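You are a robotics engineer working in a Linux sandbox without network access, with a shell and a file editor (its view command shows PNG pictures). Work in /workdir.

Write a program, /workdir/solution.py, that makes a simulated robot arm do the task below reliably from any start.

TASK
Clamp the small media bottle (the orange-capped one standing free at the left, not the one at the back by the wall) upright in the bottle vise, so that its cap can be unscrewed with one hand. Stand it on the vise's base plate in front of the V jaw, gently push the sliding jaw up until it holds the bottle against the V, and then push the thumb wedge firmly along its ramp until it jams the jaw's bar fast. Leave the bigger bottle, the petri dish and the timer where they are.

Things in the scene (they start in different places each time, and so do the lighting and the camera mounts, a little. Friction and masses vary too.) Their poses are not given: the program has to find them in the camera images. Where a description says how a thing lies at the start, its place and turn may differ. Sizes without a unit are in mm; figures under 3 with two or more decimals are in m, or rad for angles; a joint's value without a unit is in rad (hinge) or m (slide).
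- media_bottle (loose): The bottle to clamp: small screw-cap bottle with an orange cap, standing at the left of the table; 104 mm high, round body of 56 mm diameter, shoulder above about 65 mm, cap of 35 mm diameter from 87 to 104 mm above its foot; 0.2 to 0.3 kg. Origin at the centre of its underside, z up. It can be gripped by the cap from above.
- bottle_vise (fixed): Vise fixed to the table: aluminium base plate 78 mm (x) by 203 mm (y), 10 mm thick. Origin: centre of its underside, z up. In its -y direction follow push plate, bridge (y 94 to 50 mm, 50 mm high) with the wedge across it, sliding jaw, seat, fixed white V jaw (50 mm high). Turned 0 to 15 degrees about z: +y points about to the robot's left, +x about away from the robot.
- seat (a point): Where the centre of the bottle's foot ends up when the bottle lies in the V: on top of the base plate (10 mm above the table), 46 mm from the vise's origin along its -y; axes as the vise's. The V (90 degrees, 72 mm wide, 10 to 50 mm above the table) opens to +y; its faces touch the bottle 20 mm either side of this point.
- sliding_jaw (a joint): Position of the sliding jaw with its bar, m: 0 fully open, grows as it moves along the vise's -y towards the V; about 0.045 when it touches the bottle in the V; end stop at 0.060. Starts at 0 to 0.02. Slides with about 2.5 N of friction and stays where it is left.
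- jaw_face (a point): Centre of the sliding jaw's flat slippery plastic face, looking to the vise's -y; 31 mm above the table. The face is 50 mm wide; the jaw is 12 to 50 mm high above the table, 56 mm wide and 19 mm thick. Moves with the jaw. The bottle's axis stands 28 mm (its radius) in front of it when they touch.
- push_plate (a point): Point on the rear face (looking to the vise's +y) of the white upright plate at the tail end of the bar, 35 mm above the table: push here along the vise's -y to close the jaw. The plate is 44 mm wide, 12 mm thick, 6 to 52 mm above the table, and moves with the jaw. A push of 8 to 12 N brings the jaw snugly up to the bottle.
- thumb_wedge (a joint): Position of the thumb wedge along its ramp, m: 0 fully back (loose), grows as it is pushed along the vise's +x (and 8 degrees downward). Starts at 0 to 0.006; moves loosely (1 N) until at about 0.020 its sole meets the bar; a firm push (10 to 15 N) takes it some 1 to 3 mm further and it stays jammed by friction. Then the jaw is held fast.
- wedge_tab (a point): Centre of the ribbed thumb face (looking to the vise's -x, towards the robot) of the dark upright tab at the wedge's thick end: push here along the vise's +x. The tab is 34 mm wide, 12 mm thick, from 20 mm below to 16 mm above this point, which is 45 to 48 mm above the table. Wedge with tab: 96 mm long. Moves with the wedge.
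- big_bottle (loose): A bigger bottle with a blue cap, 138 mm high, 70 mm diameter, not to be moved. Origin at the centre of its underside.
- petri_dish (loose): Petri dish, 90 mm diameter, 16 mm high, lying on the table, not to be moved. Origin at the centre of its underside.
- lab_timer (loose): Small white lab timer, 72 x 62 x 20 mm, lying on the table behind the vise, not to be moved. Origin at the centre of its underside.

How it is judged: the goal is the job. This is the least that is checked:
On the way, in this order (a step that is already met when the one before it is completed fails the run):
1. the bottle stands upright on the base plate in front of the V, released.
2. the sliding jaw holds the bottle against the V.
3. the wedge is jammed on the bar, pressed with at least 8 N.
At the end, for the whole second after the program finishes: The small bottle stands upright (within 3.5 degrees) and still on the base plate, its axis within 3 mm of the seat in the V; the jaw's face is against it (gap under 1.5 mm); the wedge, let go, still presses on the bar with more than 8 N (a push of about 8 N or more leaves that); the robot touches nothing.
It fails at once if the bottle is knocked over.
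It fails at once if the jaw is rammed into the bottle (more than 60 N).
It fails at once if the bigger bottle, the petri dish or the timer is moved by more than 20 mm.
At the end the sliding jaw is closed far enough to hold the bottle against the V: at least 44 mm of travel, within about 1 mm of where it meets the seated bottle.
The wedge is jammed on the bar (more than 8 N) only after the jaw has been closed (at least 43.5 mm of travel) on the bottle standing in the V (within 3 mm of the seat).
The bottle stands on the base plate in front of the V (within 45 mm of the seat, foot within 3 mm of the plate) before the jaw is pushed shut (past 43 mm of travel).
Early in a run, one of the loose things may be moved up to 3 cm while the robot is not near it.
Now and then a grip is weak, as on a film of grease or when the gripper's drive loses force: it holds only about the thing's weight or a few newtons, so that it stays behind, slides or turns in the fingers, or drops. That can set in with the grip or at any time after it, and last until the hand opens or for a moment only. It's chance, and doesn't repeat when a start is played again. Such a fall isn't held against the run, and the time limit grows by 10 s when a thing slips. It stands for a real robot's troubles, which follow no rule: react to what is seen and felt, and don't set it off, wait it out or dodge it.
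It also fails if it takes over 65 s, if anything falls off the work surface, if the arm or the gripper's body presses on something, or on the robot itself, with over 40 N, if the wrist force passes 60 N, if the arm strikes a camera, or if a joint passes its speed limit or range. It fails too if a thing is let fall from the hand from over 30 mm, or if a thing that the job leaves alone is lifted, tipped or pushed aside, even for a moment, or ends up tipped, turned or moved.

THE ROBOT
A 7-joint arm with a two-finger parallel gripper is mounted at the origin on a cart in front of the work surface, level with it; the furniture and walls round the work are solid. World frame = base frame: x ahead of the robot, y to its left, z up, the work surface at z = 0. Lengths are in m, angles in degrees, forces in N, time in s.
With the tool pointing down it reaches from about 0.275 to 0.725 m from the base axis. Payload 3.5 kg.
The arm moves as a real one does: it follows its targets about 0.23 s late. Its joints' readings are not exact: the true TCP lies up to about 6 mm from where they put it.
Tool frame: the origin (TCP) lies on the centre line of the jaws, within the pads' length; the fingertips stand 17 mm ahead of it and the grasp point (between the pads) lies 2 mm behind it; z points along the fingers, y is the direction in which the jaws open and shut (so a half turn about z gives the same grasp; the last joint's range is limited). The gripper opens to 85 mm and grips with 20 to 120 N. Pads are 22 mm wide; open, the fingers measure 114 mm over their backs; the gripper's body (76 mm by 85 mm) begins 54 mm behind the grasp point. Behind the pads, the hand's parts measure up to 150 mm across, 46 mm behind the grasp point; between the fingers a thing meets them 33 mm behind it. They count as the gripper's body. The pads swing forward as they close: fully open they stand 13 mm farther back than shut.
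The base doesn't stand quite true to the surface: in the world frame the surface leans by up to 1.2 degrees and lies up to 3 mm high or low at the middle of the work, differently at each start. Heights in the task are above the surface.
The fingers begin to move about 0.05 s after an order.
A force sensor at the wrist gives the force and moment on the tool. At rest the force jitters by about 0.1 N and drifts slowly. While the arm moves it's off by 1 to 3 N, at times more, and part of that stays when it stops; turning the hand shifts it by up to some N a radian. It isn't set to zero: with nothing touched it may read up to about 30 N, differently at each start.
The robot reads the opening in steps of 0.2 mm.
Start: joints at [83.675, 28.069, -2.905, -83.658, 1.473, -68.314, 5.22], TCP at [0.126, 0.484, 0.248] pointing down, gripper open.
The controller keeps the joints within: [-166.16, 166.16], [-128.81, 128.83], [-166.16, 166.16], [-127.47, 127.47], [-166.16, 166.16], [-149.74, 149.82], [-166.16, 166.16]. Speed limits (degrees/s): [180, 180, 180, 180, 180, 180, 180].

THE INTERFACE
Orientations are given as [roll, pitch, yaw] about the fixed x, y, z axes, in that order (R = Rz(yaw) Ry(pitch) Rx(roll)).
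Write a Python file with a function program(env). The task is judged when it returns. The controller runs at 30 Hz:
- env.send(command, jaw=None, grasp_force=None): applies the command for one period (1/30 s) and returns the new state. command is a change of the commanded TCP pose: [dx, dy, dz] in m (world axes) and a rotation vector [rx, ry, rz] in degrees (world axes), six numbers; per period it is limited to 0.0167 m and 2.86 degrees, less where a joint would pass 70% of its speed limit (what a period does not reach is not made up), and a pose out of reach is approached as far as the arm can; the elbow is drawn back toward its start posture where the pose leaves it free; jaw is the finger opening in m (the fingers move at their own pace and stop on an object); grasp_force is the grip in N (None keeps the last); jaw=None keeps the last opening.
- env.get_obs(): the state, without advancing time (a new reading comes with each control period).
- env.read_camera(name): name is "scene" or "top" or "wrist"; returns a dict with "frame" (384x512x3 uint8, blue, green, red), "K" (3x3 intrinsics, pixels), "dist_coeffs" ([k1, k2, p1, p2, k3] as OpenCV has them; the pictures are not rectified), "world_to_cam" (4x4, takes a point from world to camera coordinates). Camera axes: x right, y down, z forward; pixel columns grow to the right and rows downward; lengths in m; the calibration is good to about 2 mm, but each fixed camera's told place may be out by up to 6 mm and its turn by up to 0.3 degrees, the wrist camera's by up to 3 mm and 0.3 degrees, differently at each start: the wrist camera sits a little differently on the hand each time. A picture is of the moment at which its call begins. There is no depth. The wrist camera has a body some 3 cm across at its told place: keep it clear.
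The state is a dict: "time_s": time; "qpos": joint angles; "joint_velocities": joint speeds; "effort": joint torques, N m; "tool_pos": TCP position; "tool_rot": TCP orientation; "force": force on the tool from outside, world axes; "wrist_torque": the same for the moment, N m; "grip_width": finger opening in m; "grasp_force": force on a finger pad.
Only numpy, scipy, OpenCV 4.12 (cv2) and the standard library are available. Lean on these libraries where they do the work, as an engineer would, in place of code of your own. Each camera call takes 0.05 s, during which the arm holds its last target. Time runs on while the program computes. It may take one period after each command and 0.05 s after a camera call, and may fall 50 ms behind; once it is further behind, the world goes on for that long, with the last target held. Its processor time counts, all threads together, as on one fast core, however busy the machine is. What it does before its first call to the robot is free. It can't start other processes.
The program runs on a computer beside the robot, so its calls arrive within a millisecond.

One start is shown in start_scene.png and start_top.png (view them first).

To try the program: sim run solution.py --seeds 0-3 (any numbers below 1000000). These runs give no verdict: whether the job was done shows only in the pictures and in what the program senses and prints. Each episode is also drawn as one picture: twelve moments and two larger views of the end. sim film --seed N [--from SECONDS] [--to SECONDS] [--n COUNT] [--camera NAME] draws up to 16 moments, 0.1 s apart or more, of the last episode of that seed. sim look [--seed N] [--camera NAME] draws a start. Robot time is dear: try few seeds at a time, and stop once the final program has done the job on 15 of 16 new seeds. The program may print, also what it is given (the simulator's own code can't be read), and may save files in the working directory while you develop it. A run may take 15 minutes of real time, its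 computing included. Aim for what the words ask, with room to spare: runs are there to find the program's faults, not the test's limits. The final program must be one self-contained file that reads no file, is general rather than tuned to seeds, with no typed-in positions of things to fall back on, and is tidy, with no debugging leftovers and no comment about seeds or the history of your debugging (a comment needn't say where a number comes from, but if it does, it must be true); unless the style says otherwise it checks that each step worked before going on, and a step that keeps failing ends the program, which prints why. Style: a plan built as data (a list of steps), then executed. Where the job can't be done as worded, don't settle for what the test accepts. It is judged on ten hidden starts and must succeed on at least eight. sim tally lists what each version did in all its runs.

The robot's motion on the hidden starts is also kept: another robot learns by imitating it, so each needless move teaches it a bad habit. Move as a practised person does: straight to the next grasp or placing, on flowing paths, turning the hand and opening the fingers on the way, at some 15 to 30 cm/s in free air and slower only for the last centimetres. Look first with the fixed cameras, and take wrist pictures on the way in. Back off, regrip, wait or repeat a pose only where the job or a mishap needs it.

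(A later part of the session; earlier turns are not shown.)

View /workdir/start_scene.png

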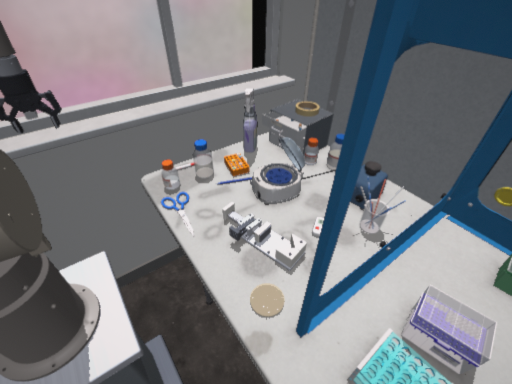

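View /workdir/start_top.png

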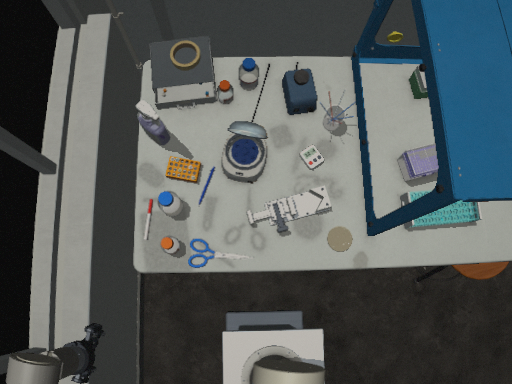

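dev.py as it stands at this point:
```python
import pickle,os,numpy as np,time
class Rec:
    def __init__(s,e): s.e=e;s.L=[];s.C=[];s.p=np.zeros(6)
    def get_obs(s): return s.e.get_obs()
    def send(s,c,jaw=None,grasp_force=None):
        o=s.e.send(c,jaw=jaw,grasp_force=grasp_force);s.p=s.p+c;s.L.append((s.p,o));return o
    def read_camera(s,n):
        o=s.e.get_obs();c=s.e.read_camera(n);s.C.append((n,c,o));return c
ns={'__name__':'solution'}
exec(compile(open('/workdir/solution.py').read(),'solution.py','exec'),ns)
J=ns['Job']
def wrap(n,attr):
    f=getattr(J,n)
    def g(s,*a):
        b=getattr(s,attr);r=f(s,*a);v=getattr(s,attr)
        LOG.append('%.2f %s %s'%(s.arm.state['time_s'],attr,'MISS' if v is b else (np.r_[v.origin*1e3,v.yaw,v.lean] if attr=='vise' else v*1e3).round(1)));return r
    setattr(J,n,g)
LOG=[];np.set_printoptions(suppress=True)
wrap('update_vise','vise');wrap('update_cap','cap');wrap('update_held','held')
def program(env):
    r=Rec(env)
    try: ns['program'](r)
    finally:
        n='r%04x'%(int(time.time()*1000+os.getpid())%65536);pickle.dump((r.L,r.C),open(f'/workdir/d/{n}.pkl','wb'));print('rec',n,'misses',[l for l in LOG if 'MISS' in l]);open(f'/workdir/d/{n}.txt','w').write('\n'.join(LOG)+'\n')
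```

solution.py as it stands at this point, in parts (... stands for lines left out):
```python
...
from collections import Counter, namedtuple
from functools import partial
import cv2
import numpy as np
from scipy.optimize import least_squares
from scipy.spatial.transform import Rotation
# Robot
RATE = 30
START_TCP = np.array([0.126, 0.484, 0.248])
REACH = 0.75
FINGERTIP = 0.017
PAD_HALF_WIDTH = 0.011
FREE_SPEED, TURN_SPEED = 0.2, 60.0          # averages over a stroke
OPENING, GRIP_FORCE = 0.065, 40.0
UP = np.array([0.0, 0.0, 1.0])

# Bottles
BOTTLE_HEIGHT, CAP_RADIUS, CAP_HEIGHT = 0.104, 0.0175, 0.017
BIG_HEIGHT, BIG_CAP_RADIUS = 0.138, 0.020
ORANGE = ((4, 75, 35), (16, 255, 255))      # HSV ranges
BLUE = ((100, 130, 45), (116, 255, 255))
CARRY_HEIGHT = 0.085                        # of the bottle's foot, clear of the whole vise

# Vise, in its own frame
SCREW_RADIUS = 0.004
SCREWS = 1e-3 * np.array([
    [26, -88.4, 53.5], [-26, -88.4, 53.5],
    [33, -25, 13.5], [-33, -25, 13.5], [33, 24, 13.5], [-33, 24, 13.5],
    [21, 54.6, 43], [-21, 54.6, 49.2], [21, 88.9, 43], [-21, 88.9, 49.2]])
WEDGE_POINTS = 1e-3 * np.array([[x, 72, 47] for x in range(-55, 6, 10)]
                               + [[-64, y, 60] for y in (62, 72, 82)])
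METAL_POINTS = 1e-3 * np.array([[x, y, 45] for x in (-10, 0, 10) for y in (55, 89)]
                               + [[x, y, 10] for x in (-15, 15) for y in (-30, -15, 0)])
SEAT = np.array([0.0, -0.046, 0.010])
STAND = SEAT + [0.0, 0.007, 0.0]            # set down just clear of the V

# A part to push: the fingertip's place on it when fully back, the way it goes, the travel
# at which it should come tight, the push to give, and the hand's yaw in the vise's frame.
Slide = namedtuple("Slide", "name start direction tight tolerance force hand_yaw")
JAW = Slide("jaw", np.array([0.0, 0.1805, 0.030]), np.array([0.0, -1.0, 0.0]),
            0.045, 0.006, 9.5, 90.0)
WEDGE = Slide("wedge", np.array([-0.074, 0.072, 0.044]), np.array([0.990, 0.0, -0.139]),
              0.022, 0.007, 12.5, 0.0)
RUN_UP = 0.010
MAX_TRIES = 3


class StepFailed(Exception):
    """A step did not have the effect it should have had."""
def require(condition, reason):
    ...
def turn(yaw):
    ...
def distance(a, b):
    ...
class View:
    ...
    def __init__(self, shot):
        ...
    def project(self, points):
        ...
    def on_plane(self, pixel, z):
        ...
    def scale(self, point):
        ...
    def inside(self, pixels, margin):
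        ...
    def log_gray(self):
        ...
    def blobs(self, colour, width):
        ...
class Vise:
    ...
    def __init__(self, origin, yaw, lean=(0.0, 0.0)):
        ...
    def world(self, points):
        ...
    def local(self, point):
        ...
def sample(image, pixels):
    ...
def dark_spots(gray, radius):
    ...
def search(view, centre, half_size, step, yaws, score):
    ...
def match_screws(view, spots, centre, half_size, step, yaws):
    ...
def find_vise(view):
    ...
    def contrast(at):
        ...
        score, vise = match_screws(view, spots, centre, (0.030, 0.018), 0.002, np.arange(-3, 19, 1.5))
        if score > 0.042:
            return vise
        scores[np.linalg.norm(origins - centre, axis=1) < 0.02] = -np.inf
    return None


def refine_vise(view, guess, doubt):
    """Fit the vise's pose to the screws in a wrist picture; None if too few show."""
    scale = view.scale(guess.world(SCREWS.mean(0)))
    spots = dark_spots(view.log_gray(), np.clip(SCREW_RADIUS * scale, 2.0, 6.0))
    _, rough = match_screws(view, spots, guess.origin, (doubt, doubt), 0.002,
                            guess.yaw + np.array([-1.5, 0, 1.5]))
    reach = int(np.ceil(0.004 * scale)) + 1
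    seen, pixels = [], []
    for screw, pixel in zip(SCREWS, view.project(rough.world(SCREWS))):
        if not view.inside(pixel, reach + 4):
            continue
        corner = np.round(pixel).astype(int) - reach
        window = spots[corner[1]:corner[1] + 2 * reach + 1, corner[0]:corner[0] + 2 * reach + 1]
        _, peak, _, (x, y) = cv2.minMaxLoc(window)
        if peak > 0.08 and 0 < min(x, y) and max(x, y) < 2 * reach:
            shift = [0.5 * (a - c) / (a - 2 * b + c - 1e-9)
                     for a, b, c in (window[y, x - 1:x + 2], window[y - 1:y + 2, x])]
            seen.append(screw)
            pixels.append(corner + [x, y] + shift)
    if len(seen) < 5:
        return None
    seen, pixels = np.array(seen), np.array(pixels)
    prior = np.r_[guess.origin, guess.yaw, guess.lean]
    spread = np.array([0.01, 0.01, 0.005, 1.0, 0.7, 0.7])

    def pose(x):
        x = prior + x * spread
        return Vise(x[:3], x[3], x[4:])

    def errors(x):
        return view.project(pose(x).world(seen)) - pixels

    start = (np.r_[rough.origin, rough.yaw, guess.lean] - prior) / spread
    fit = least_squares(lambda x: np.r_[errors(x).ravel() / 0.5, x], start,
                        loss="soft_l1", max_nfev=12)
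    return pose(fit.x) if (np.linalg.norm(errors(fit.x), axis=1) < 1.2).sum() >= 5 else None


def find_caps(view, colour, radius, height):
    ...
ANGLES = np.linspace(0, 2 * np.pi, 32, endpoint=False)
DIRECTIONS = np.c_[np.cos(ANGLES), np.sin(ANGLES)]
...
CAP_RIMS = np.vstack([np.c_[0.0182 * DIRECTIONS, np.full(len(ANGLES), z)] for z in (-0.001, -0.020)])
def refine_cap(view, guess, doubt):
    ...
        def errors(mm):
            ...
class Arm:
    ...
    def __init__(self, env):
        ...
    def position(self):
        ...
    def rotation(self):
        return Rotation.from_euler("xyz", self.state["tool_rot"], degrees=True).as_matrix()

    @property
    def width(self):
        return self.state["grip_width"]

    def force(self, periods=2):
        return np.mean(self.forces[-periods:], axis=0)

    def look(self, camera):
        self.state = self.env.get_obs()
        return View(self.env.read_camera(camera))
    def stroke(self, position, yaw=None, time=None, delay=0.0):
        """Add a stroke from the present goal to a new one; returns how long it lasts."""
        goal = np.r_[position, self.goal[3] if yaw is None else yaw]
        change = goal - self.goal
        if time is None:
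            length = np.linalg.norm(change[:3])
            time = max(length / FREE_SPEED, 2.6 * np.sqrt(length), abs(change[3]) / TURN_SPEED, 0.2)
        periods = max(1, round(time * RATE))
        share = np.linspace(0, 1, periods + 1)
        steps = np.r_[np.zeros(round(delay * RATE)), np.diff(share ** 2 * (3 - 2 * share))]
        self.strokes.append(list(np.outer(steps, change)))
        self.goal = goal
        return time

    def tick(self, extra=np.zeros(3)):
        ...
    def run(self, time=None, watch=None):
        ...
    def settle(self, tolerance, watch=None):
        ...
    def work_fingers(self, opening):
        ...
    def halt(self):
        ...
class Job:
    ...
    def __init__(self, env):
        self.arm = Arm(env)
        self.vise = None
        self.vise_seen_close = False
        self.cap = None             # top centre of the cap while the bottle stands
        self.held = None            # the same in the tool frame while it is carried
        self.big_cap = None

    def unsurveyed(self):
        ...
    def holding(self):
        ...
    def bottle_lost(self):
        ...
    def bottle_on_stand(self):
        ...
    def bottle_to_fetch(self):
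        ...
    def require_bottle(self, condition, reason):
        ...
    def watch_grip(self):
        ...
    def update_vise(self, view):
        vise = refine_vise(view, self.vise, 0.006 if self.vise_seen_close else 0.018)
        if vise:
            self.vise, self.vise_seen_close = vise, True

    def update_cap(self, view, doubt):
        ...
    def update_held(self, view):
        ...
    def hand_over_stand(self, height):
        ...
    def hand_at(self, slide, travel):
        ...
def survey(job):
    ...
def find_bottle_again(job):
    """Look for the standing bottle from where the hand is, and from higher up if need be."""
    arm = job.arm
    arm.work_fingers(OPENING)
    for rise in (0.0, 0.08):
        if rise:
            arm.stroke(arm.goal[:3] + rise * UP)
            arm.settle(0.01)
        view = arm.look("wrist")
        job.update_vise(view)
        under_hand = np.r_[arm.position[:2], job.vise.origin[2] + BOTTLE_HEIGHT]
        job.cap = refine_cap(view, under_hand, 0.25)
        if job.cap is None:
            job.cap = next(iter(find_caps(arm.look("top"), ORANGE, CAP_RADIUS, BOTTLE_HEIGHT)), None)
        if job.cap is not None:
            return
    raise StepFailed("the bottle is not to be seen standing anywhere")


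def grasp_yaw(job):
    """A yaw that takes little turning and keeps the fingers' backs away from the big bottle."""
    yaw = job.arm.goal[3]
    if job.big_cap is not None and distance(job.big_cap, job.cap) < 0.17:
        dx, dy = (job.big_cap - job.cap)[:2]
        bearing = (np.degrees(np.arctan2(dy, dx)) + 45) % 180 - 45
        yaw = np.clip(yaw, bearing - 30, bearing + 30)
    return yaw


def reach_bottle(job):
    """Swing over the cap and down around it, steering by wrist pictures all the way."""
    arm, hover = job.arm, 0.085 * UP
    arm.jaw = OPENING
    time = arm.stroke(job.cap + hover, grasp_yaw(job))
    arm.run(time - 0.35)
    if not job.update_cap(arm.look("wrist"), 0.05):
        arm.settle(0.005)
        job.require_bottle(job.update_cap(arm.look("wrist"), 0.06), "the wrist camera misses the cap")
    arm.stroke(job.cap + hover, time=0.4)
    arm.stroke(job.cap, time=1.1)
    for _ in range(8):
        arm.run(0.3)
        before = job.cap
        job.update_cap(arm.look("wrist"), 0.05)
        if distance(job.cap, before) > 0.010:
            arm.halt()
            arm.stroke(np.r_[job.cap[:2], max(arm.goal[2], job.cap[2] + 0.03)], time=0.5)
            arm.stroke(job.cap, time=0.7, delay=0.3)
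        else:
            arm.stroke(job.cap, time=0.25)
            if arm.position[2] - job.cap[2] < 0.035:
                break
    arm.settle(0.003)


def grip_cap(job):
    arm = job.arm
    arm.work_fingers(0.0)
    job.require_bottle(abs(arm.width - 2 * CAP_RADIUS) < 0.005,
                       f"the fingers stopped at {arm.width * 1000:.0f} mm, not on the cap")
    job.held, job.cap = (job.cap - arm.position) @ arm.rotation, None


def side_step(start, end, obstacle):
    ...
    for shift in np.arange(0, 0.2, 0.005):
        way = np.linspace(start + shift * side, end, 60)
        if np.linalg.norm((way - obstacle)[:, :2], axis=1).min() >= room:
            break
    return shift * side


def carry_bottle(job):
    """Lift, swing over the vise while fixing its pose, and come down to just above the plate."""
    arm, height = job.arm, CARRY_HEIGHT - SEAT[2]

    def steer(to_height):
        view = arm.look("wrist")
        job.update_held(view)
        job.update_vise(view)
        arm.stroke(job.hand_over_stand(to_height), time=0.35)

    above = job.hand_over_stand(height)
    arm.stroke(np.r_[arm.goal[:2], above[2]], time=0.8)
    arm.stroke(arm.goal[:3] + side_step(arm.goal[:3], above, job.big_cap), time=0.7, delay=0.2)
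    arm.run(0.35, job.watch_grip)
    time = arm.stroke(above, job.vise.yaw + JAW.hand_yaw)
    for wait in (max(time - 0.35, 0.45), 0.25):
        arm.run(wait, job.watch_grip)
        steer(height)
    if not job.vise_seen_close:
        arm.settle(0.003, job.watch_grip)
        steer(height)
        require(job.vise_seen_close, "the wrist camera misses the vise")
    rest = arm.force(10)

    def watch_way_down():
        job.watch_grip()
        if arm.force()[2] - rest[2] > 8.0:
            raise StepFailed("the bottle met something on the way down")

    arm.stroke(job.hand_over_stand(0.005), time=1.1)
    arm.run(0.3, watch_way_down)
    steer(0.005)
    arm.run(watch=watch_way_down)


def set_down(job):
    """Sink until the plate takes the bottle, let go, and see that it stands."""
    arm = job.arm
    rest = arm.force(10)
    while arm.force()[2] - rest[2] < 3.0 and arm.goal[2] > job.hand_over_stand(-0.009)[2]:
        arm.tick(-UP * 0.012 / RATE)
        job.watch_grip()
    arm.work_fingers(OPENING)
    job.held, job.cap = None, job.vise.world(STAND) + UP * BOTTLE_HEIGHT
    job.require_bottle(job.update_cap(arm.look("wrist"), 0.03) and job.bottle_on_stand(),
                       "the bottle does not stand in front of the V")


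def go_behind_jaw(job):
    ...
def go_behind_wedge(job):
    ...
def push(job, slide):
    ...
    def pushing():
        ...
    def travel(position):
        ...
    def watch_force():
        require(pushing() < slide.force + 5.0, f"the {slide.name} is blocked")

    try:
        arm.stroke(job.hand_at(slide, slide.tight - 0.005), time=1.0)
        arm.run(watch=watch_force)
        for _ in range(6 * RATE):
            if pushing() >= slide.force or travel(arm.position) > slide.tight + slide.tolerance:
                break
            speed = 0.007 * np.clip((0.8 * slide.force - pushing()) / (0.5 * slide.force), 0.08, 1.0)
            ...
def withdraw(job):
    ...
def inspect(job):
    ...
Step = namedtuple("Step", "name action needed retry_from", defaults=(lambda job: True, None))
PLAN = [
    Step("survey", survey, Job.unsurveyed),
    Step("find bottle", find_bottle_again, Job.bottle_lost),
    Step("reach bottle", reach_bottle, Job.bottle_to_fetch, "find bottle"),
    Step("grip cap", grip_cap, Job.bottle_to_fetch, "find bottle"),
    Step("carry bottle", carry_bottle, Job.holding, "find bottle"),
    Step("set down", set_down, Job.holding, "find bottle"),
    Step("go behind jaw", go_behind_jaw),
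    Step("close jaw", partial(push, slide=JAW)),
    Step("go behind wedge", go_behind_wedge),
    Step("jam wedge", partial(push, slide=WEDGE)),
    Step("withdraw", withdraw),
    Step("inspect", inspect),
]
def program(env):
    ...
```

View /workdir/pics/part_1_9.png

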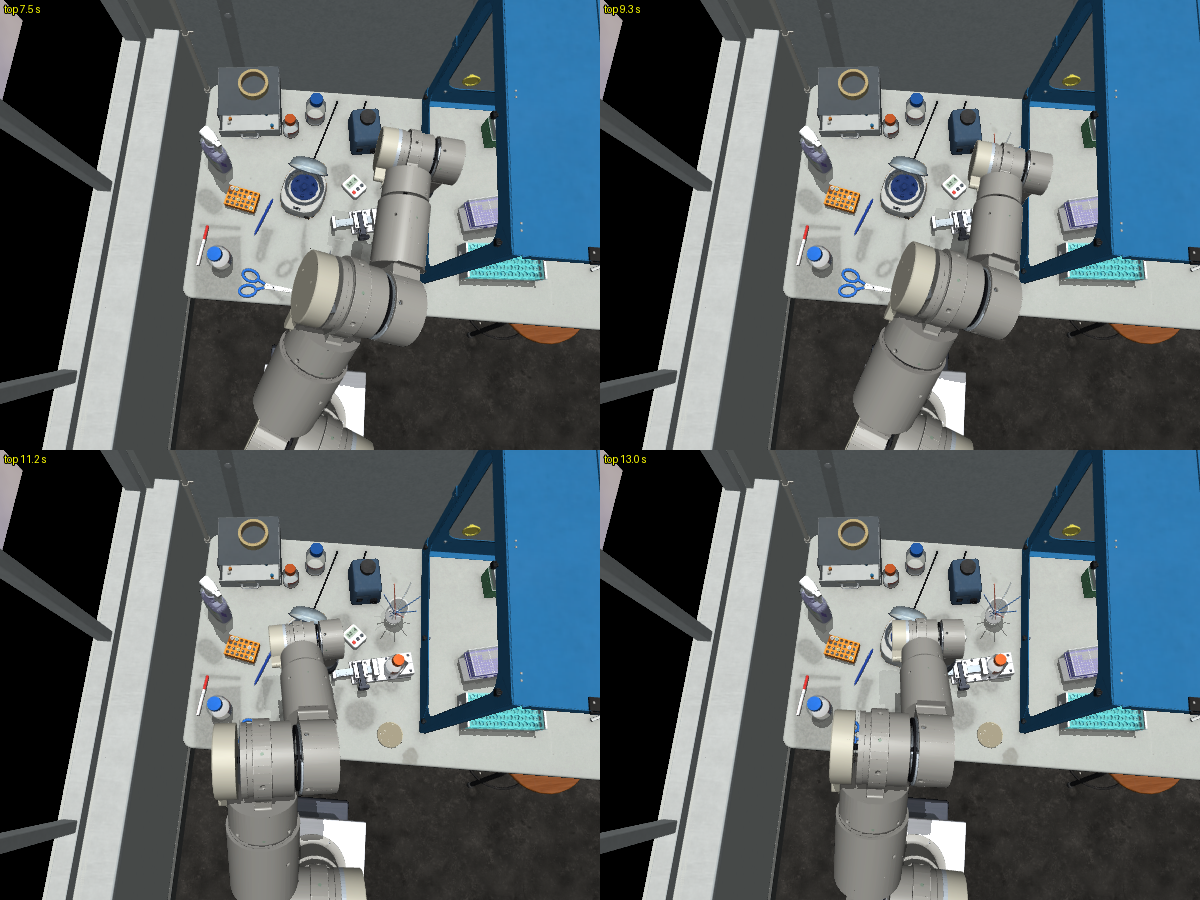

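```bash
cd /workdir; cat > t4.py <<'E'
from solution import *
import pickle
L,C=pickle.load(open('d/rdace.pkl','rb'))
a,b=View(C[6][1]),View(C[7][1])
o=[]
for v in (a,b):
  im=cv2.resize(v.frame[0:200,290:512],None,fx=4,fy=4,interpolation=cv2.INTER_CUBIC);o.append(im)
cv2.imwrite('a.png',np.hstack(o))
# plane sweep: height map of the centrifuge's front from the two wrist views
X,Y=np.meshgrid(np.arange(.76,.6,-.001),np.arange(.18,.0,-.001),indexing='ij');zs=np.arange(0,.13,.002);S=[]
for z in zs:
  P=np.stack([X,Y,X*0+z],-1);g=[sample(v.log_gray(),v.project(P)) for v in (a,b)]
  m=lambda x:cv2.GaussianBlur(x,(0,0),5);d=[x-m(x) for x in g];S.append(m(d[0]*d[1])/np.sqrt(m(d[0]**2)*m(d[1]**2)+1e-7))
H=zs[np.argmax(S,0)];q=np.max(S,0)
for i in range(20,150,10):print('%.3f'%X[i,0],' '.join('%3d'%(H[i,j]*1e3) if q[i,j]>.85 else '  .' for j in range(0,180,10)))
E
python3 t4.py
```

```text
0.740   .   .   .   .   .   .   .   .   .  66   .   .   .  68  68   .  70  72
0.730   .   .   .   .   .   .   .   .   .   .   .   .   .   .   .   .  70  72
0.720   .   .   .   .   .   .   .   .   .  62  72  72   .   .   .   .   .  72
0.710   .   .   .   .   .   .   .   .   .  64  66  68   .  68  64   .   .  74
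0.700   .   .   .   .   .   .   .   .  62  66  66   .  66  66  64  64   .  72
0.690   .   .   .   .   .   .   .   .  60  58  66  66  64  66   .   .  72   .
0.680   .   .   .   .   .   .   .   .  62  58  60  66  66  68  72  72  72   .
0.670   .   .   .   .   .   .   .   .  60  64  66  68  70  72  72  72   .   .
0.660   .   .   .   .   .   .   .   .   .  70  72  74  72  72  72   .   .   .
0.650   .   .   .   .   .   .   .   .   0  74  72  72  72  72  70   .  24   .
0.640   .   .   .   .   .   .   .   2  14  72  72  74  74  72  72   .   .   .
0.630   .   .   .   .   .   .   .   0  14  32  74  78  40   .   .   .   .   .
0.620   .   .   .   .   .   .   .   .   .  42  42   2  30   .   .   .   .   .
```

```bash
cd /workdir; python3 - <<'E'
s=open('solution.py').read()
def rep(a,b):
    global s
    assert a in s,a
    s=s.replace(a,b)
rep("0.085                        # of the bottle's foot, clear of the whole vise","0.095                        # of the bottle's foot, over the vise and centrifuge")
rep("""# at which it should come tight, the push to give, and the hand's yaw in the vise's frame.
Slide = namedtuple("Slide", "name start direction tight tolerance force hand_yaw")""","""# at which it should come tight, the push to give, the speed at which that push is reached,
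# and the hand's yaw in the vise's frame.
Slide = namedtuple("Slide", "name start direction tight tolerance force creep hand_yaw")""")
rep("0.045, 0.006, 9.5, 90.0)","tight=0.045, tolerance=0.006, force=9.5, creep=0.0007, hand_yaw=90.0)")
rep("0.022, 0.007, 12.5, 0.0)","tight=0.022, tolerance=0.007, force=13.0, creep=0.003, hand_yaw=0.0)")
rep("speed = 0.007 * np.clip((0.8 * slide.force - pushing()) / (0.5 * slide.force), 0.08, 1.0)","speed = np.interp(pushing() / slide.force, (0.3, 0.8), (0.008, slide.creep))")
rep("arm.tick(-UP * 0.012 / RATE)","arm.tick(-UP * 0.014 / RATE)")
open('solution.py','w').write(s)
E
rm d/r*.txt; sim run dev.py --seeds 12-19 | grep -v drawn
```

```text
seed 12: ran (19.69 s, 0.06 s of it while the program computed)
  peaks (forces smoothed over 0.04 s; joint_speed as a share of its limit): {'wrist_N': 15.51, 'joint_speed': 0.36}
  printed:
    jaw tight: 9.5 N at 45.6 mm
    wedge tight: 13.2 N at 21.5 mm
    bottle clamped, its cap seen 0.6 mm from the seat's axis
    rec rb8d0 misses ['6.79 vise MISS']
seed 13: ran (18.27 s, 0.05 s of it while the program computed)
  peaks (forces smoothed over 0.04 s; joint_speed as a share of its limit): {'wrist_N': 16.37, 'joint_speed': 0.38}
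  printed:
    jaw tight: 9.6 N at 45.8 mm
    wedge tight: 13.1 N at 22.0 mm
    bottle clamped, its cap seen 0.6 mm from the seat's axis
    rec rb78c misses ['5.13 vise MISS']
seed 14: ran (19.5 s, 0.07 s of it while the program computed)
  peaks (forces smoothed over 0.04 s; joint_speed as a share of its limit): {'wrist_N': 15.19, 'joint_speed': 0.43}
  printed:
    jaw tight: 9.6 N at 43.9 mm
    wedge tight: 13.1 N at 22.7 mm
    bottle clamped, its cap seen 0.8 mm from the seat's axis
    rec raa8a misses ['6.60 vise MISS']
seed 15: ran (18.22 s)
  peaks (forces smoothed over 0.04 s; joint_speed as a share of its limit): {'wrist_N': 14.94, 'joint_speed': 0.59}
  printed:
    jaw tight: 9.6 N at 44.6 mm
    wedge tight: 13.2 N at 22.2 mm
    bottle clamped, its cap seen 1.0 mm from the seat's axis
    rec red0f misses ['5.38 vise MISS']
seed 16: ran (18.78 s)
  peaks (forces smoothed over 0.04 s; joint_speed as a share of its limit): {'wrist_N': 13.96, 'joint_speed': 0.4}
  printed:
    jaw tight: 9.5 N at 43.1 mm
    wedge tight: 13.0 N at 23.7 mm
    bottle clamped, its cap seen 1.1 mm from the seat's axis
    rec r9754 misses []
seed 17: ran (18.3 s, 0.05 s of it while the program computed)
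  peaks (forces smoothed over 0.04 s; joint_speed as a share of its limit): {'wrist_N': 15.2, 'joint_speed': 0.61}
  printed:
    jaw tight: 9.6 N at 46.8 mm
    wedge tight: 13.1 N at 20.4 mm
    bottle clamped, its cap seen 0.8 mm from the seat's axis
    rec r93fa misses []
seed 18: ran (18.65 s, 0.05 s of it while the program computed)
  peaks (forces smoothed over 0.04 s; joint_speed as a share of its limit): {'wrist_N': 16.42, 'joint_speed': 0.43}
  printed:
    jaw tight: 9.7 N at 43.5 mm
    wedge tight: 13.2 N at 23.2 mm
    bottle clamped, its cap seen 0.3 mm from the seat's axis
    rec rc9c2 misses []
seed 19: ran (18.06 s, 0.07 s of it while the program computed)
  peaks (forces smoothed over 0.04 s; joint_speed as a share of its limit): {'wrist_N': 15.14, 'joint_speed': 0.58}
  printed:
    jaw tight: 9.6 N at 44.5 mm
    wedge tight: 13.1 N at 22.8 mm
    bottle clamped, its cap seen 0.6 mm from the seat's axis
    rec r0bc7 misses ['5.22 vise MISS']
8 run
```

```bash
cd /workdir; cat > slips.py <<'E'
import pickle,glob,numpy as np
for f in sorted(glob.glob('d/r*.txt')):
    L,C=pickle.load(open(f[:-3]+'pkl','rb'));g=np.array([(o['time_s'],o['grasp_force'],o['grip_width']) for p,o in L]);i=np.where(g[:,1]>30)[0]
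    h=[l for l in open(f).read().split('\n') if 'held' in l]
    print(f,g[i[0]:i[-1],1].min().round(1),np.ptp(g[i[0]+3:i[-1]-1,2]).round(4),h[-1:])
E
python3 slips.py
python3 - <<'E'
s=open('solution.py').read()
a="""            time = max(length / FREE_SPEED, 2.6 * np.sqrt(length), abs(change[3]) / TURN_SPEED, 0.2)"""
assert a in s
s=s.replace(a,"""            swing = np.degrees(np.arctan2(goal[1], goal[0]) - np.arctan2(self.goal[1], self.goal[0]))
            twist = max(abs(change[3]), abs(change[3] - swing))      # of the hand, of the last joint
            time = max(length / FREE_SPEED, 2.6 * np.sqrt(length), twist / TURN_SPEED, 0.2)""").replace("0.2, 60.0    ","0.2, 65.0    ")
open('solution.py','w').write(s)
d=open('dev.py').read()
for n,t in (('a',0.1),('b',1.1),('c',2.15),('d',3.3)):
  open(f'inj_{n}.py','w').write(d.replace("        o=s.e.send(c,","""        o=s.e.get_obs()
        if o['grasp_force']>30 and not hasattr(s,'t0'): s.t0=o['time_s']+%s
        if hasattr(s,'t0') and 0<o['time_s']-s.t0<%s: jaw=0.038
        o=s.e.send(c,"""%(t,0.6 if n=='a' else 0.3)))
E
for n in a b c d; do sim run inj_$n.py --seeds 12 | grep -v '^1 run'; done
```

```text
d/r0bc7.txt 39.9 0.0 ['5.89 held [ 0.  -0.4 -1.2]']
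d/r93fa.txt 39.9 0.0 ['6.03 held [-0.1  0.6 -0.7]']
d/r9754.txt 39.9 0.0 ['6.65 held [-0.1  0.7 -0.5]']
d/raa8a.txt 39.7 0.0 ['7.27 held [-0.5  1.9  0.1]']
d/rb78c.txt 39.8 0.0 ['5.80 held [ 0.2  2.7 -1. ]']
d/rb8d0.txt 39.9 0.0 ['7.46 held [ 0.1  1.1 -0.4]']
d/rc9c2.txt 39.6 0.0 ['6.55 held [-0.3  1.6 -0.4]']
d/red0f.txt 40.0 0.0 ['6.05 held [ 0.6 -1.7 -3.4]']
seed 12: ran (22.85 s)
  peaks (forces smoothed over 0.04 s; joint_speed as a share of its limit): {'wrist_N': 14.96, 'joint_speed': 0.36}
  printed:
    5.0 s, carry bottle: the bottle slipped out of the fingers
    jaw tight: 9.8 N at 45.8 mm
    wedge tight: 13.3 N at 21.4 mm
    bottle clamped, its cap seen 0.5 mm from the seat's axis
    rec r57fc misses ['5.30 vise MISS', '9.92 vise MISS']
seed 12 drawn, picture: /workdir/pics/film_27_12.png
seed 12: ran (10.37 s)
  peaks (forces smoothed over 0.04 s; joint_speed as a share of its limit): {'wrist_N': 9.19, 'joint_speed': 0.34}
  printed:
    5.7 s, carry bottle: the bottle slipped out of the fingers
    7.0 s, find bottle: the bottle is not to be seen standing anywhere
    8.0 s, find bottle: the bottle is not to be seen standing anywhere
    9.0 s, find bottle: the bottle is not to be seen standing anywhere
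    giving up: 'find bottle' failed 3 times
    rec r1c2f misses ['6.00 vise MISS', '6.93 vise MISS', '7.03 vise MISS', '7.97 vise MISS', '8.07 vise MISS']
seed 12 drawn, picture: /workdir/pics/film_28_12.png
seed 12: ran (13.3 s)
  peaks (forces smoothed over 0.04 s; joint_speed as a share of its limit): {'wrist_N': 9.19, 'joint_speed': 0.68}
  printed:
    6.7 s, carry bottle: the bottle slipped out of the fingers
    8.5 s, reach bottle: the wrist camera misses the cap
    9.5 s, find bottle: the bottle is not to be seen standing anywhere
    10.5 s, find bottle: the bottle is not to be seen standing anywhere
    11.9 s, find bottle: the bottle is not to be seen standing anywhere
    giving up: 'find bottle' failed 3 times
    rec rd90f misses ['7.93 cap MISS', '8.48 cap MISS']
seed 12 drawn, picture: /workdir/pics/film_29_12.png
seed 12: ran (12.62 s)
  peaks (forces smoothed over 0.04 s; joint_speed as a share of its limit): {'wrist_N': 9.19, 'joint_speed': 0.36}
  printed:
    7.9 s, carry bottle: the bottle slipped out of the fingers
    9.2 s, find bottle: the bottle is not to be seen standing anywhere
    10.2 s, find bottle: the bottle is not to be seen standing anywhere
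    11.3 s, find bottle: the bottle is not to be seen standing anywhere
    giving up: 'find bottle' failed 3 times
    rec r85c7 misses ['6.73 vise MISS']
seed 12 drawn, picture: /workdir/pics/film_30_12.png
```

```bash
cd /workdir; python3 - <<'E'
import pickle,cv2,numpy as np
rows=[]
for n in ('r1c2f','rd90f','r85c7'):
  L,C=pickle.load(open(f'd/{n}.pkl','rb'))
  t0={'r1c2f':5.7,'rd90f':6.7,'r85c7':7.9}[n]
  f=[cv2.putText(c['frame'].copy(),'%.2f'%o['time_s'],(5,25),0,.8,(0,255,0),2) for k,c,o in C if o['time_s']>t0][:4];rows.append(np.hstack(f))
cv2.imwrite('a.png',np.vstack(rows))
E
```

View /workdir/a.png

View /workdir/pics/film_28_12.png

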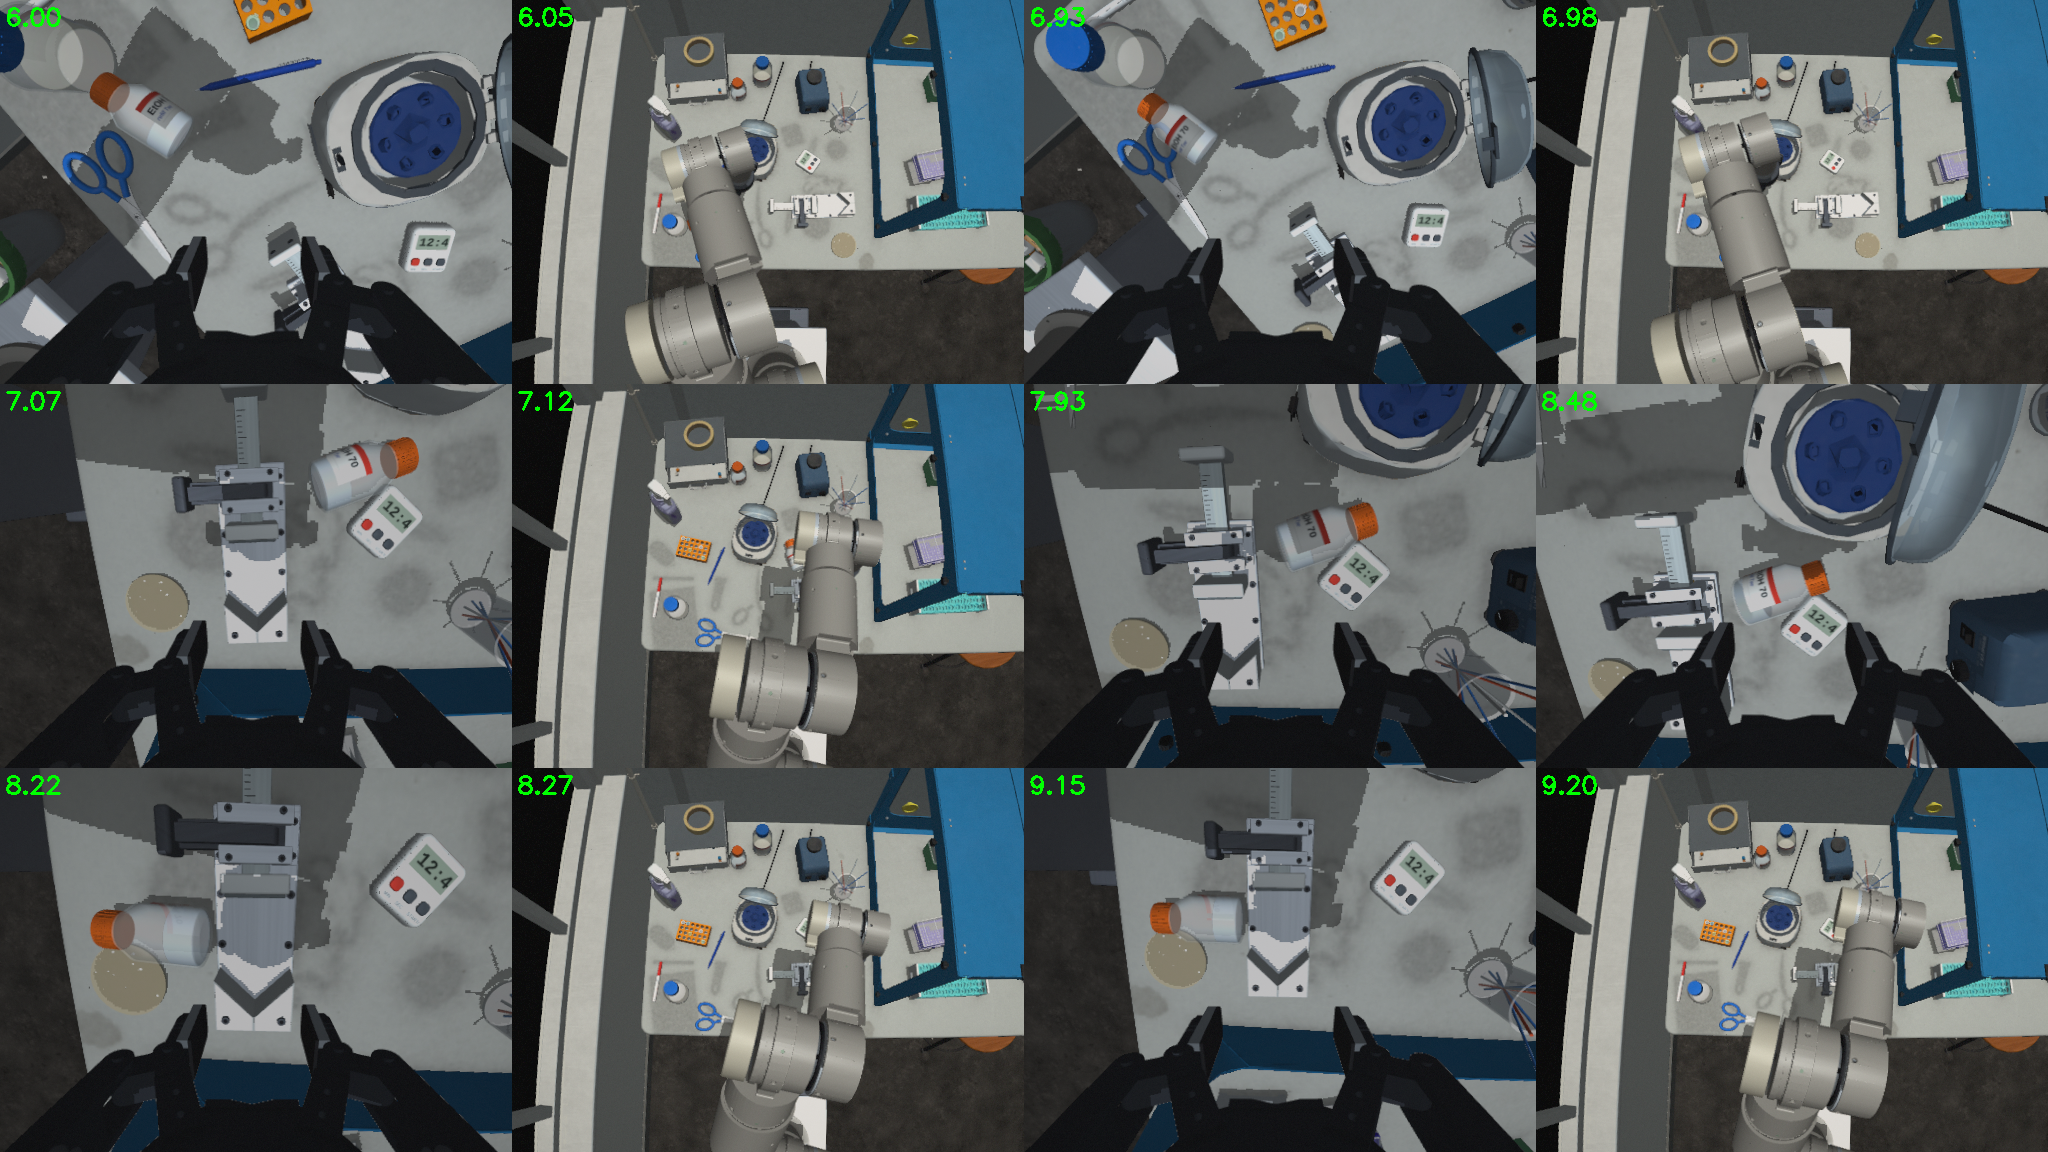

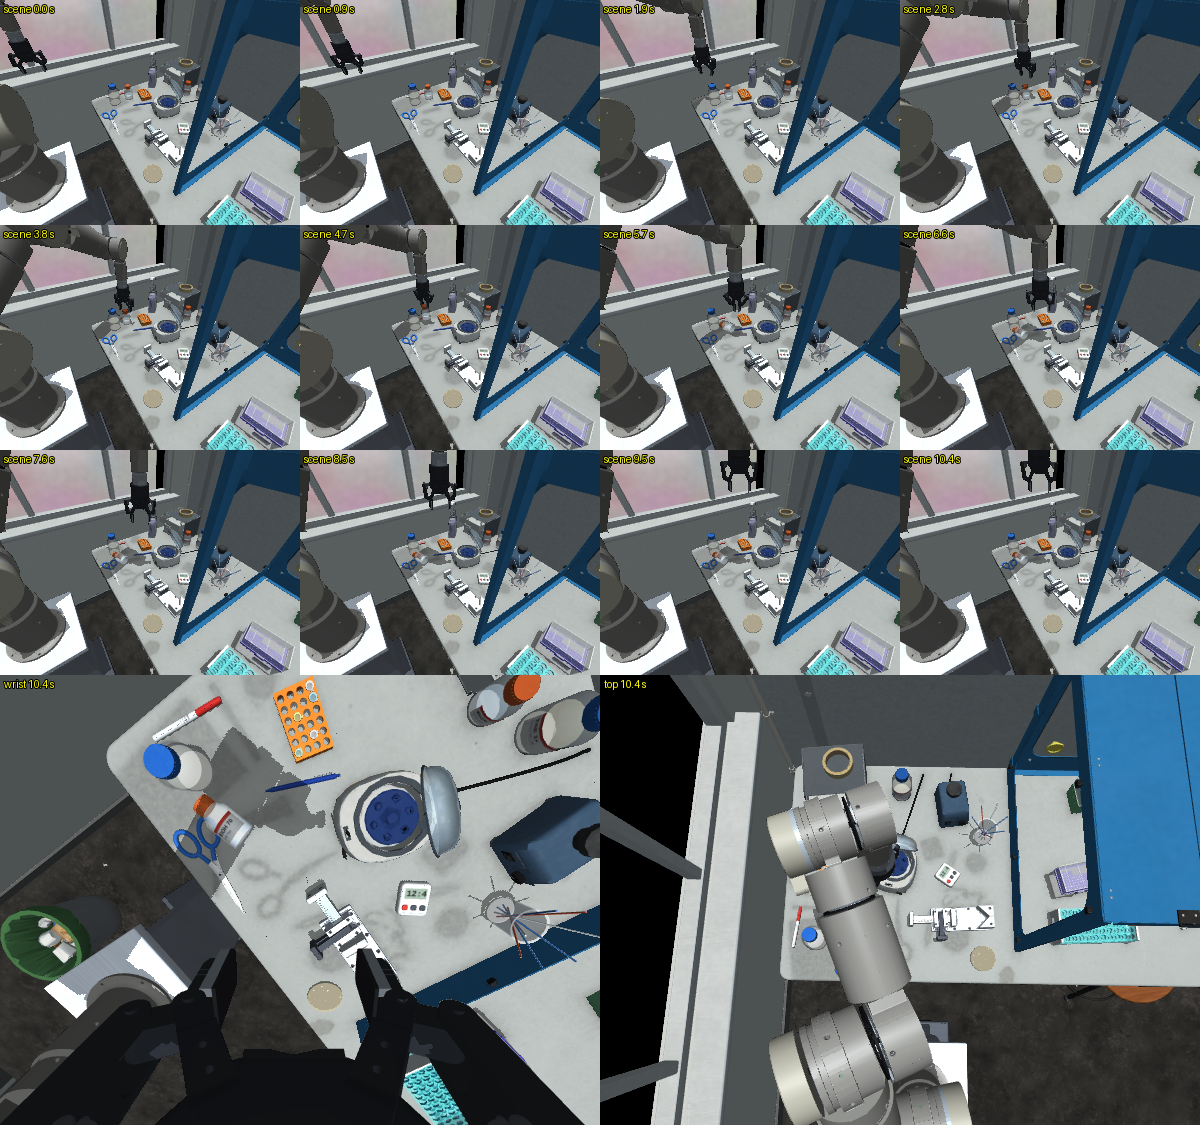

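```bash
cd /workdir; python3 - <<'E'
s=open('solution.py').read()
def rep(a,b):
    global s
    assert a in s,a
    s=s.replace(a,b)
rep('0.065, 40.0','0.065, 30.0')
rep('''def refine_vise(view, guess, doubt):''','''def refine_vise(view, guess):''')
rep('(doubt, doubt), 0.002','(0.024, 0.024), 0.002')
rep("refine_vise(view, self.vise, 0.006 if self.vise_seen_close else 0.018)","refine_vise(view, self.vise)")
rep('''    def force(self, periods=2):''','''    @property
    def squeezing(self):
        return self.state["grasp_force"] > GRIP_FORCE / 2

    def force(self, periods=2):''')
rep('''    for rise in (0.0, 0.08):
        if rise:
            arm.stroke(arm.goal[:3] + rise * UP)
''','''    for height in (0.0, LOOKOUT_HEIGHT):
        if height > arm.goal[2]:
            arm.stroke(np.r_[arm.goal[:2], height])
''')
rep('"the bottle is not to be seen standing anywhere"','"no standing bottle in sight; it may have toppled"')
rep("UP = np.array","LOOKOUT_HEIGHT = 0.26\nUP = np.array")
rep("(np.degrees(np.arctan2(dy, dx)) + 45) % 180 - 45","yaw + (np.degrees(np.arctan2(dy, dx)) - yaw + 90) % 180 - 90")
rep('''    arm.jaw = OPENING
    time = arm.stroke(job.cap + hover''','''    arm.jaw = OPENING
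    if distance(arm.goal[:3], job.cap) < 0.008:         # a regrip: the hand is already over it
        arm.stroke(job.cap)
        arm.settle(0.003)
        return
    time = arm.stroke(job.cap + hover''')
rep('''not on the cap")
''','''not on the cap")
    job.require_bottle(arm.squeezing, "the grip is weak")
''')
a=s.index('def carry_bottle');b=s.index('    if not job.vise_seen_close:')
s=s[:a]+'''def stand_and_release(job, lowest):
    """Sink until the bottle's foot is felt to bear, at most to the height `lowest`, and let go."""
    arm = job.arm
    rest = arm.force(10)
    while arm.force()[2] - rest[2] < 3.0 and arm.goal[2] > lowest:
        arm.tick(-UP * 0.014 / RATE)
        job.watch_grip()
    arm.work_fingers(OPENING)
    job.held = None


def check_lift(job, picked_at):
    """If the bottle is sliding out as it leaves the table, stand it back for a fresh grip."""
    arm, before = job.arm, job.held
    job.update_held(arm.look("wrist"))
    slid = job.held[2] - before[2]
    if picked_at is None or (slid < 0.005 and arm.squeezing):
        return
    arm.halt()
    arm.stroke(picked_at + UP * (max(slid, 0.0) + 0.008))
    arm.run(watch=job.watch_grip)
    stand_and_release(job, picked_at[2] - 0.004)
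    raise StepFailed("the grip gave way during the lift")


def carry_bottle(job):
    """Lift, swing over the vise while fixing its pose, and come down to just above the plate."""
    arm, height = job.arm, CARRY_HEIGHT - SEAT[2]
    picked_at, job.picked_at = job.picked_at, None

    def steer(to_height):
        view = arm.look("wrist")
        job.update_held(view)
        job.update_vise(view)
        arm.stroke(job.hand_over_stand(to_height), time=0.35)

    above = job.hand_over_stand(height)
    arm.stroke(np.r_[arm.goal[:2], above[2]], time=0.85)
    arm.stroke(arm.goal[:3] + side_step(arm.goal[:3], above, job.big_cap), time=0.7, delay=0.2)
    arm.run(0.35, job.watch_grip)
    time = arm.stroke(above, job.vise.yaw + JAW.hand_yaw)
    arm.run(0.2, job.watch_grip)
    check_lift(job, picked_at)
    for wait in (max(time - 0.55, 0.25), 0.25):
        arm.run(wait, job.watch_grip)
        steer(height)
'''+s[b:]
a=s.index('    """Sink until the plate takes');b=s.index('    job.require_bottle(job.update_cap(arm.look("wrist"), 0.03)')
s=s[:a]+'''    """Stand the bottle on the plate, and see that it stays there."""
    stand_and_release(job, job.hand_over_stand(-0.009)[2])
    job.cap = job.vise.world(STAND) + UP * BOTTLE_HEIGHT
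'''+s[b:].replace('job.update_cap(arm.look("wrist"), 0.03)','job.update_cap(job.arm.look("wrist"), 0.03)',1)
rep('''    job.held, job.cap = (job.cap - arm.position) @ arm.rotation, None
''','''    job.held, job.cap = (job.cap - arm.position) @ arm.rotation, None
    job.picked_at = arm.goal[:3].copy()
''')
rep('''        self.big_cap = None
''','''        self.picked_at = None       # the TCP at the grip, until the bottle is lifted
        self.big_cap = None
''')
open('solution.py','w').write(s)
d=open('dev.py').read()
# sustained light pinch, ended by the hand opening
for n,t,w in (('e',0.05,0.0351),('f',1.0,0.0350),('g',0.2,0.0353)):
  open(f'inj_{n}.py','w').write(d.replace("        o=s.e.send(c,","""        o=s.e.get_obs()
        if o['grasp_force']>20 and not hasattr(s,'t0'): s.t0=o['time_s']+%s
        if hasattr(s,'t0') and o['time_s']>s.t0:
            if jaw>0.05: s.t0=1e9
            else: jaw=%s
        o=s.e.send(c,"""%(t,w)))
E
cat > t5.py <<'E'
from solution import *
import pickle,glob,time
np.set_printoptions(precision=1,suppress=True,linewidth=170)
for f in sorted(glob.glob('d/r*.pkl')):
    L,C=pickle.load(open(f,'rb'));g=find_vise(View(C[0][1]));R=[]
    for n,c,o in C[1:]:
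        if n=='wrist':
            r=refine_vise(View(c),g)
            if r:R.append(np.r_[(r.origin-g.origin)*1e3,r.yaw-g.yaw])
    R=np.array(R)
    if len(R):print(f,len(R),np.median(R,0),np.abs(R-np.median(R,0)).max(0))
for ob in ([.5,.2,0],[.58,.32,0],[.4,.33,0],[.45,.2,0]):print(side_step(np.array([.47,.34,.2]),np.array([.62,-.1,.2]),np.array(ob))*1e3)
E
python3 t5.py; for n in e f g; do sim run inj_$n.py --seeds 13 | grep -v '^1 run'; done
```

```text
d/r0bc7.pkl 7 [ 0.9 -7.5 -0.5 -1.2] [1.2 2.7 2.2 1.2]
d/r1c2f.pkl 1 [ 4.1 -5.1  0.4 -0.5] [0. 0. 0. 0.]
d/r220d.pkl 6 [ 6.  -1.5  2.  -0.8] [1.2 0.7 1.3 0.5]
d/r2f49.pkl 6 [-2.  -5.   2.9 -0.8] [0.9 3.7 2.6 0.2]
d/r57fc.pkl 5 [ 4.1 -6.   6.2 -0.8] [1.1 1.5 1.1 0.6]
d/r85c7.pkl 8 [ 4.2 -6.   4.7 -0.9] [0.4 0.2 1.7 0.7]
d/r93fa.pkl 7 [11.3 -3.7  2.5 -1. ] [0.8 3.2 2.2 0.8]
d/r9754.pkl 6 [6.5 0.5 7.2 0.2] [1.5 1.1 4.  1.1]
d/raa8a.pkl 5 [  5.2 -12.1   2.5  -1.1] [1.9 1.6 1.4 0.2]
d/rb78c.pkl 8 [ 2.5 -5.1  2.  -1. ] [2.9 6.4 7.6 0.4]
d/rb8d0.pkl 5 [ 4.1 -6.   5.2 -0.8] [1.2 1.5 1.2 0.6]
d/rc9c2.pkl 6 [  5.5 -10.6   3.7  -0.8] [3.1 0.9 3.8 0.3]
d/rcb38.pkl 6 [ 1.4 -2.5  4.5 -0.9] [0.7 1.8 1.3 0.3]
d/rd90f.pkl 8 [ 2.2 -5.1  1.7 -1.3] [1.9 1.3 3.5 0.4]
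d/rd963.pkl 6 [ 0.5 -4.7 -0.7 -1.5] [0.3 0.7 2.6 0.2]
d/rdace.pkl 6 [  6.4 -13.2   1.7  -1.1] [1.3 1.6 2.2 1.1]
d/red0f.pkl 5 [ 4.6 -5.9 -1.4  0.1] [1.7 2.2 1.2 0.7]
[118.3  40.3  -0. ]
[-4.7 -1.6  0. ]
[ 0.  0. -0.]
[47.3 16.1 -0. ]
seed 13: stopped at 5.33 s: the force at the wrist passed 60 N (5.33 s)
  peaks (forces smoothed over 0.04 s; joint_speed as a share of its limit): {'wrist_N': 60.76, 'joint_speed': 0.19}
  printed:
    5.0 s, carry bottle: the grip gave way during the lift
    rec r1465 misses ['4.02 held MISS', '4.97 vise MISS']
seed 13 drawn, picture: /workdir/pics/film_31_13.png
seed 13: ran (18.27 s)
  peaks (forces smoothed over 0.04 s; joint_speed as a share of its limit): {'wrist_N': 16.29, 'joint_speed': 0.38}
  printed:
    jaw tight: 9.5 N at 45.9 mm
    wedge tight: 13.3 N at 22.0 mm
    bottle clamped, its cap seen 0.7 mm from the seat's axis
    rec rd3ed misses ['5.13 vise MISS']
seed 13 drawn, picture: /workdir/pics/film_32_13.png
seed 13: stopped at 5.33 s: the force at the wrist passed 60 N (5.33 s)
  peaks (forces smoothed over 0.04 s; joint_speed as a share of its limit): {'wrist_N': 60.37, 'joint_speed': 0.19}
  printed:
    5.0 s, carry bottle: the grip gave way during the lift
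    rec r3b64 misses ['4.02 held MISS', '4.97 vise MISS']
seed 13 drawn, picture: /workdir/pics/film_33_13.png
```

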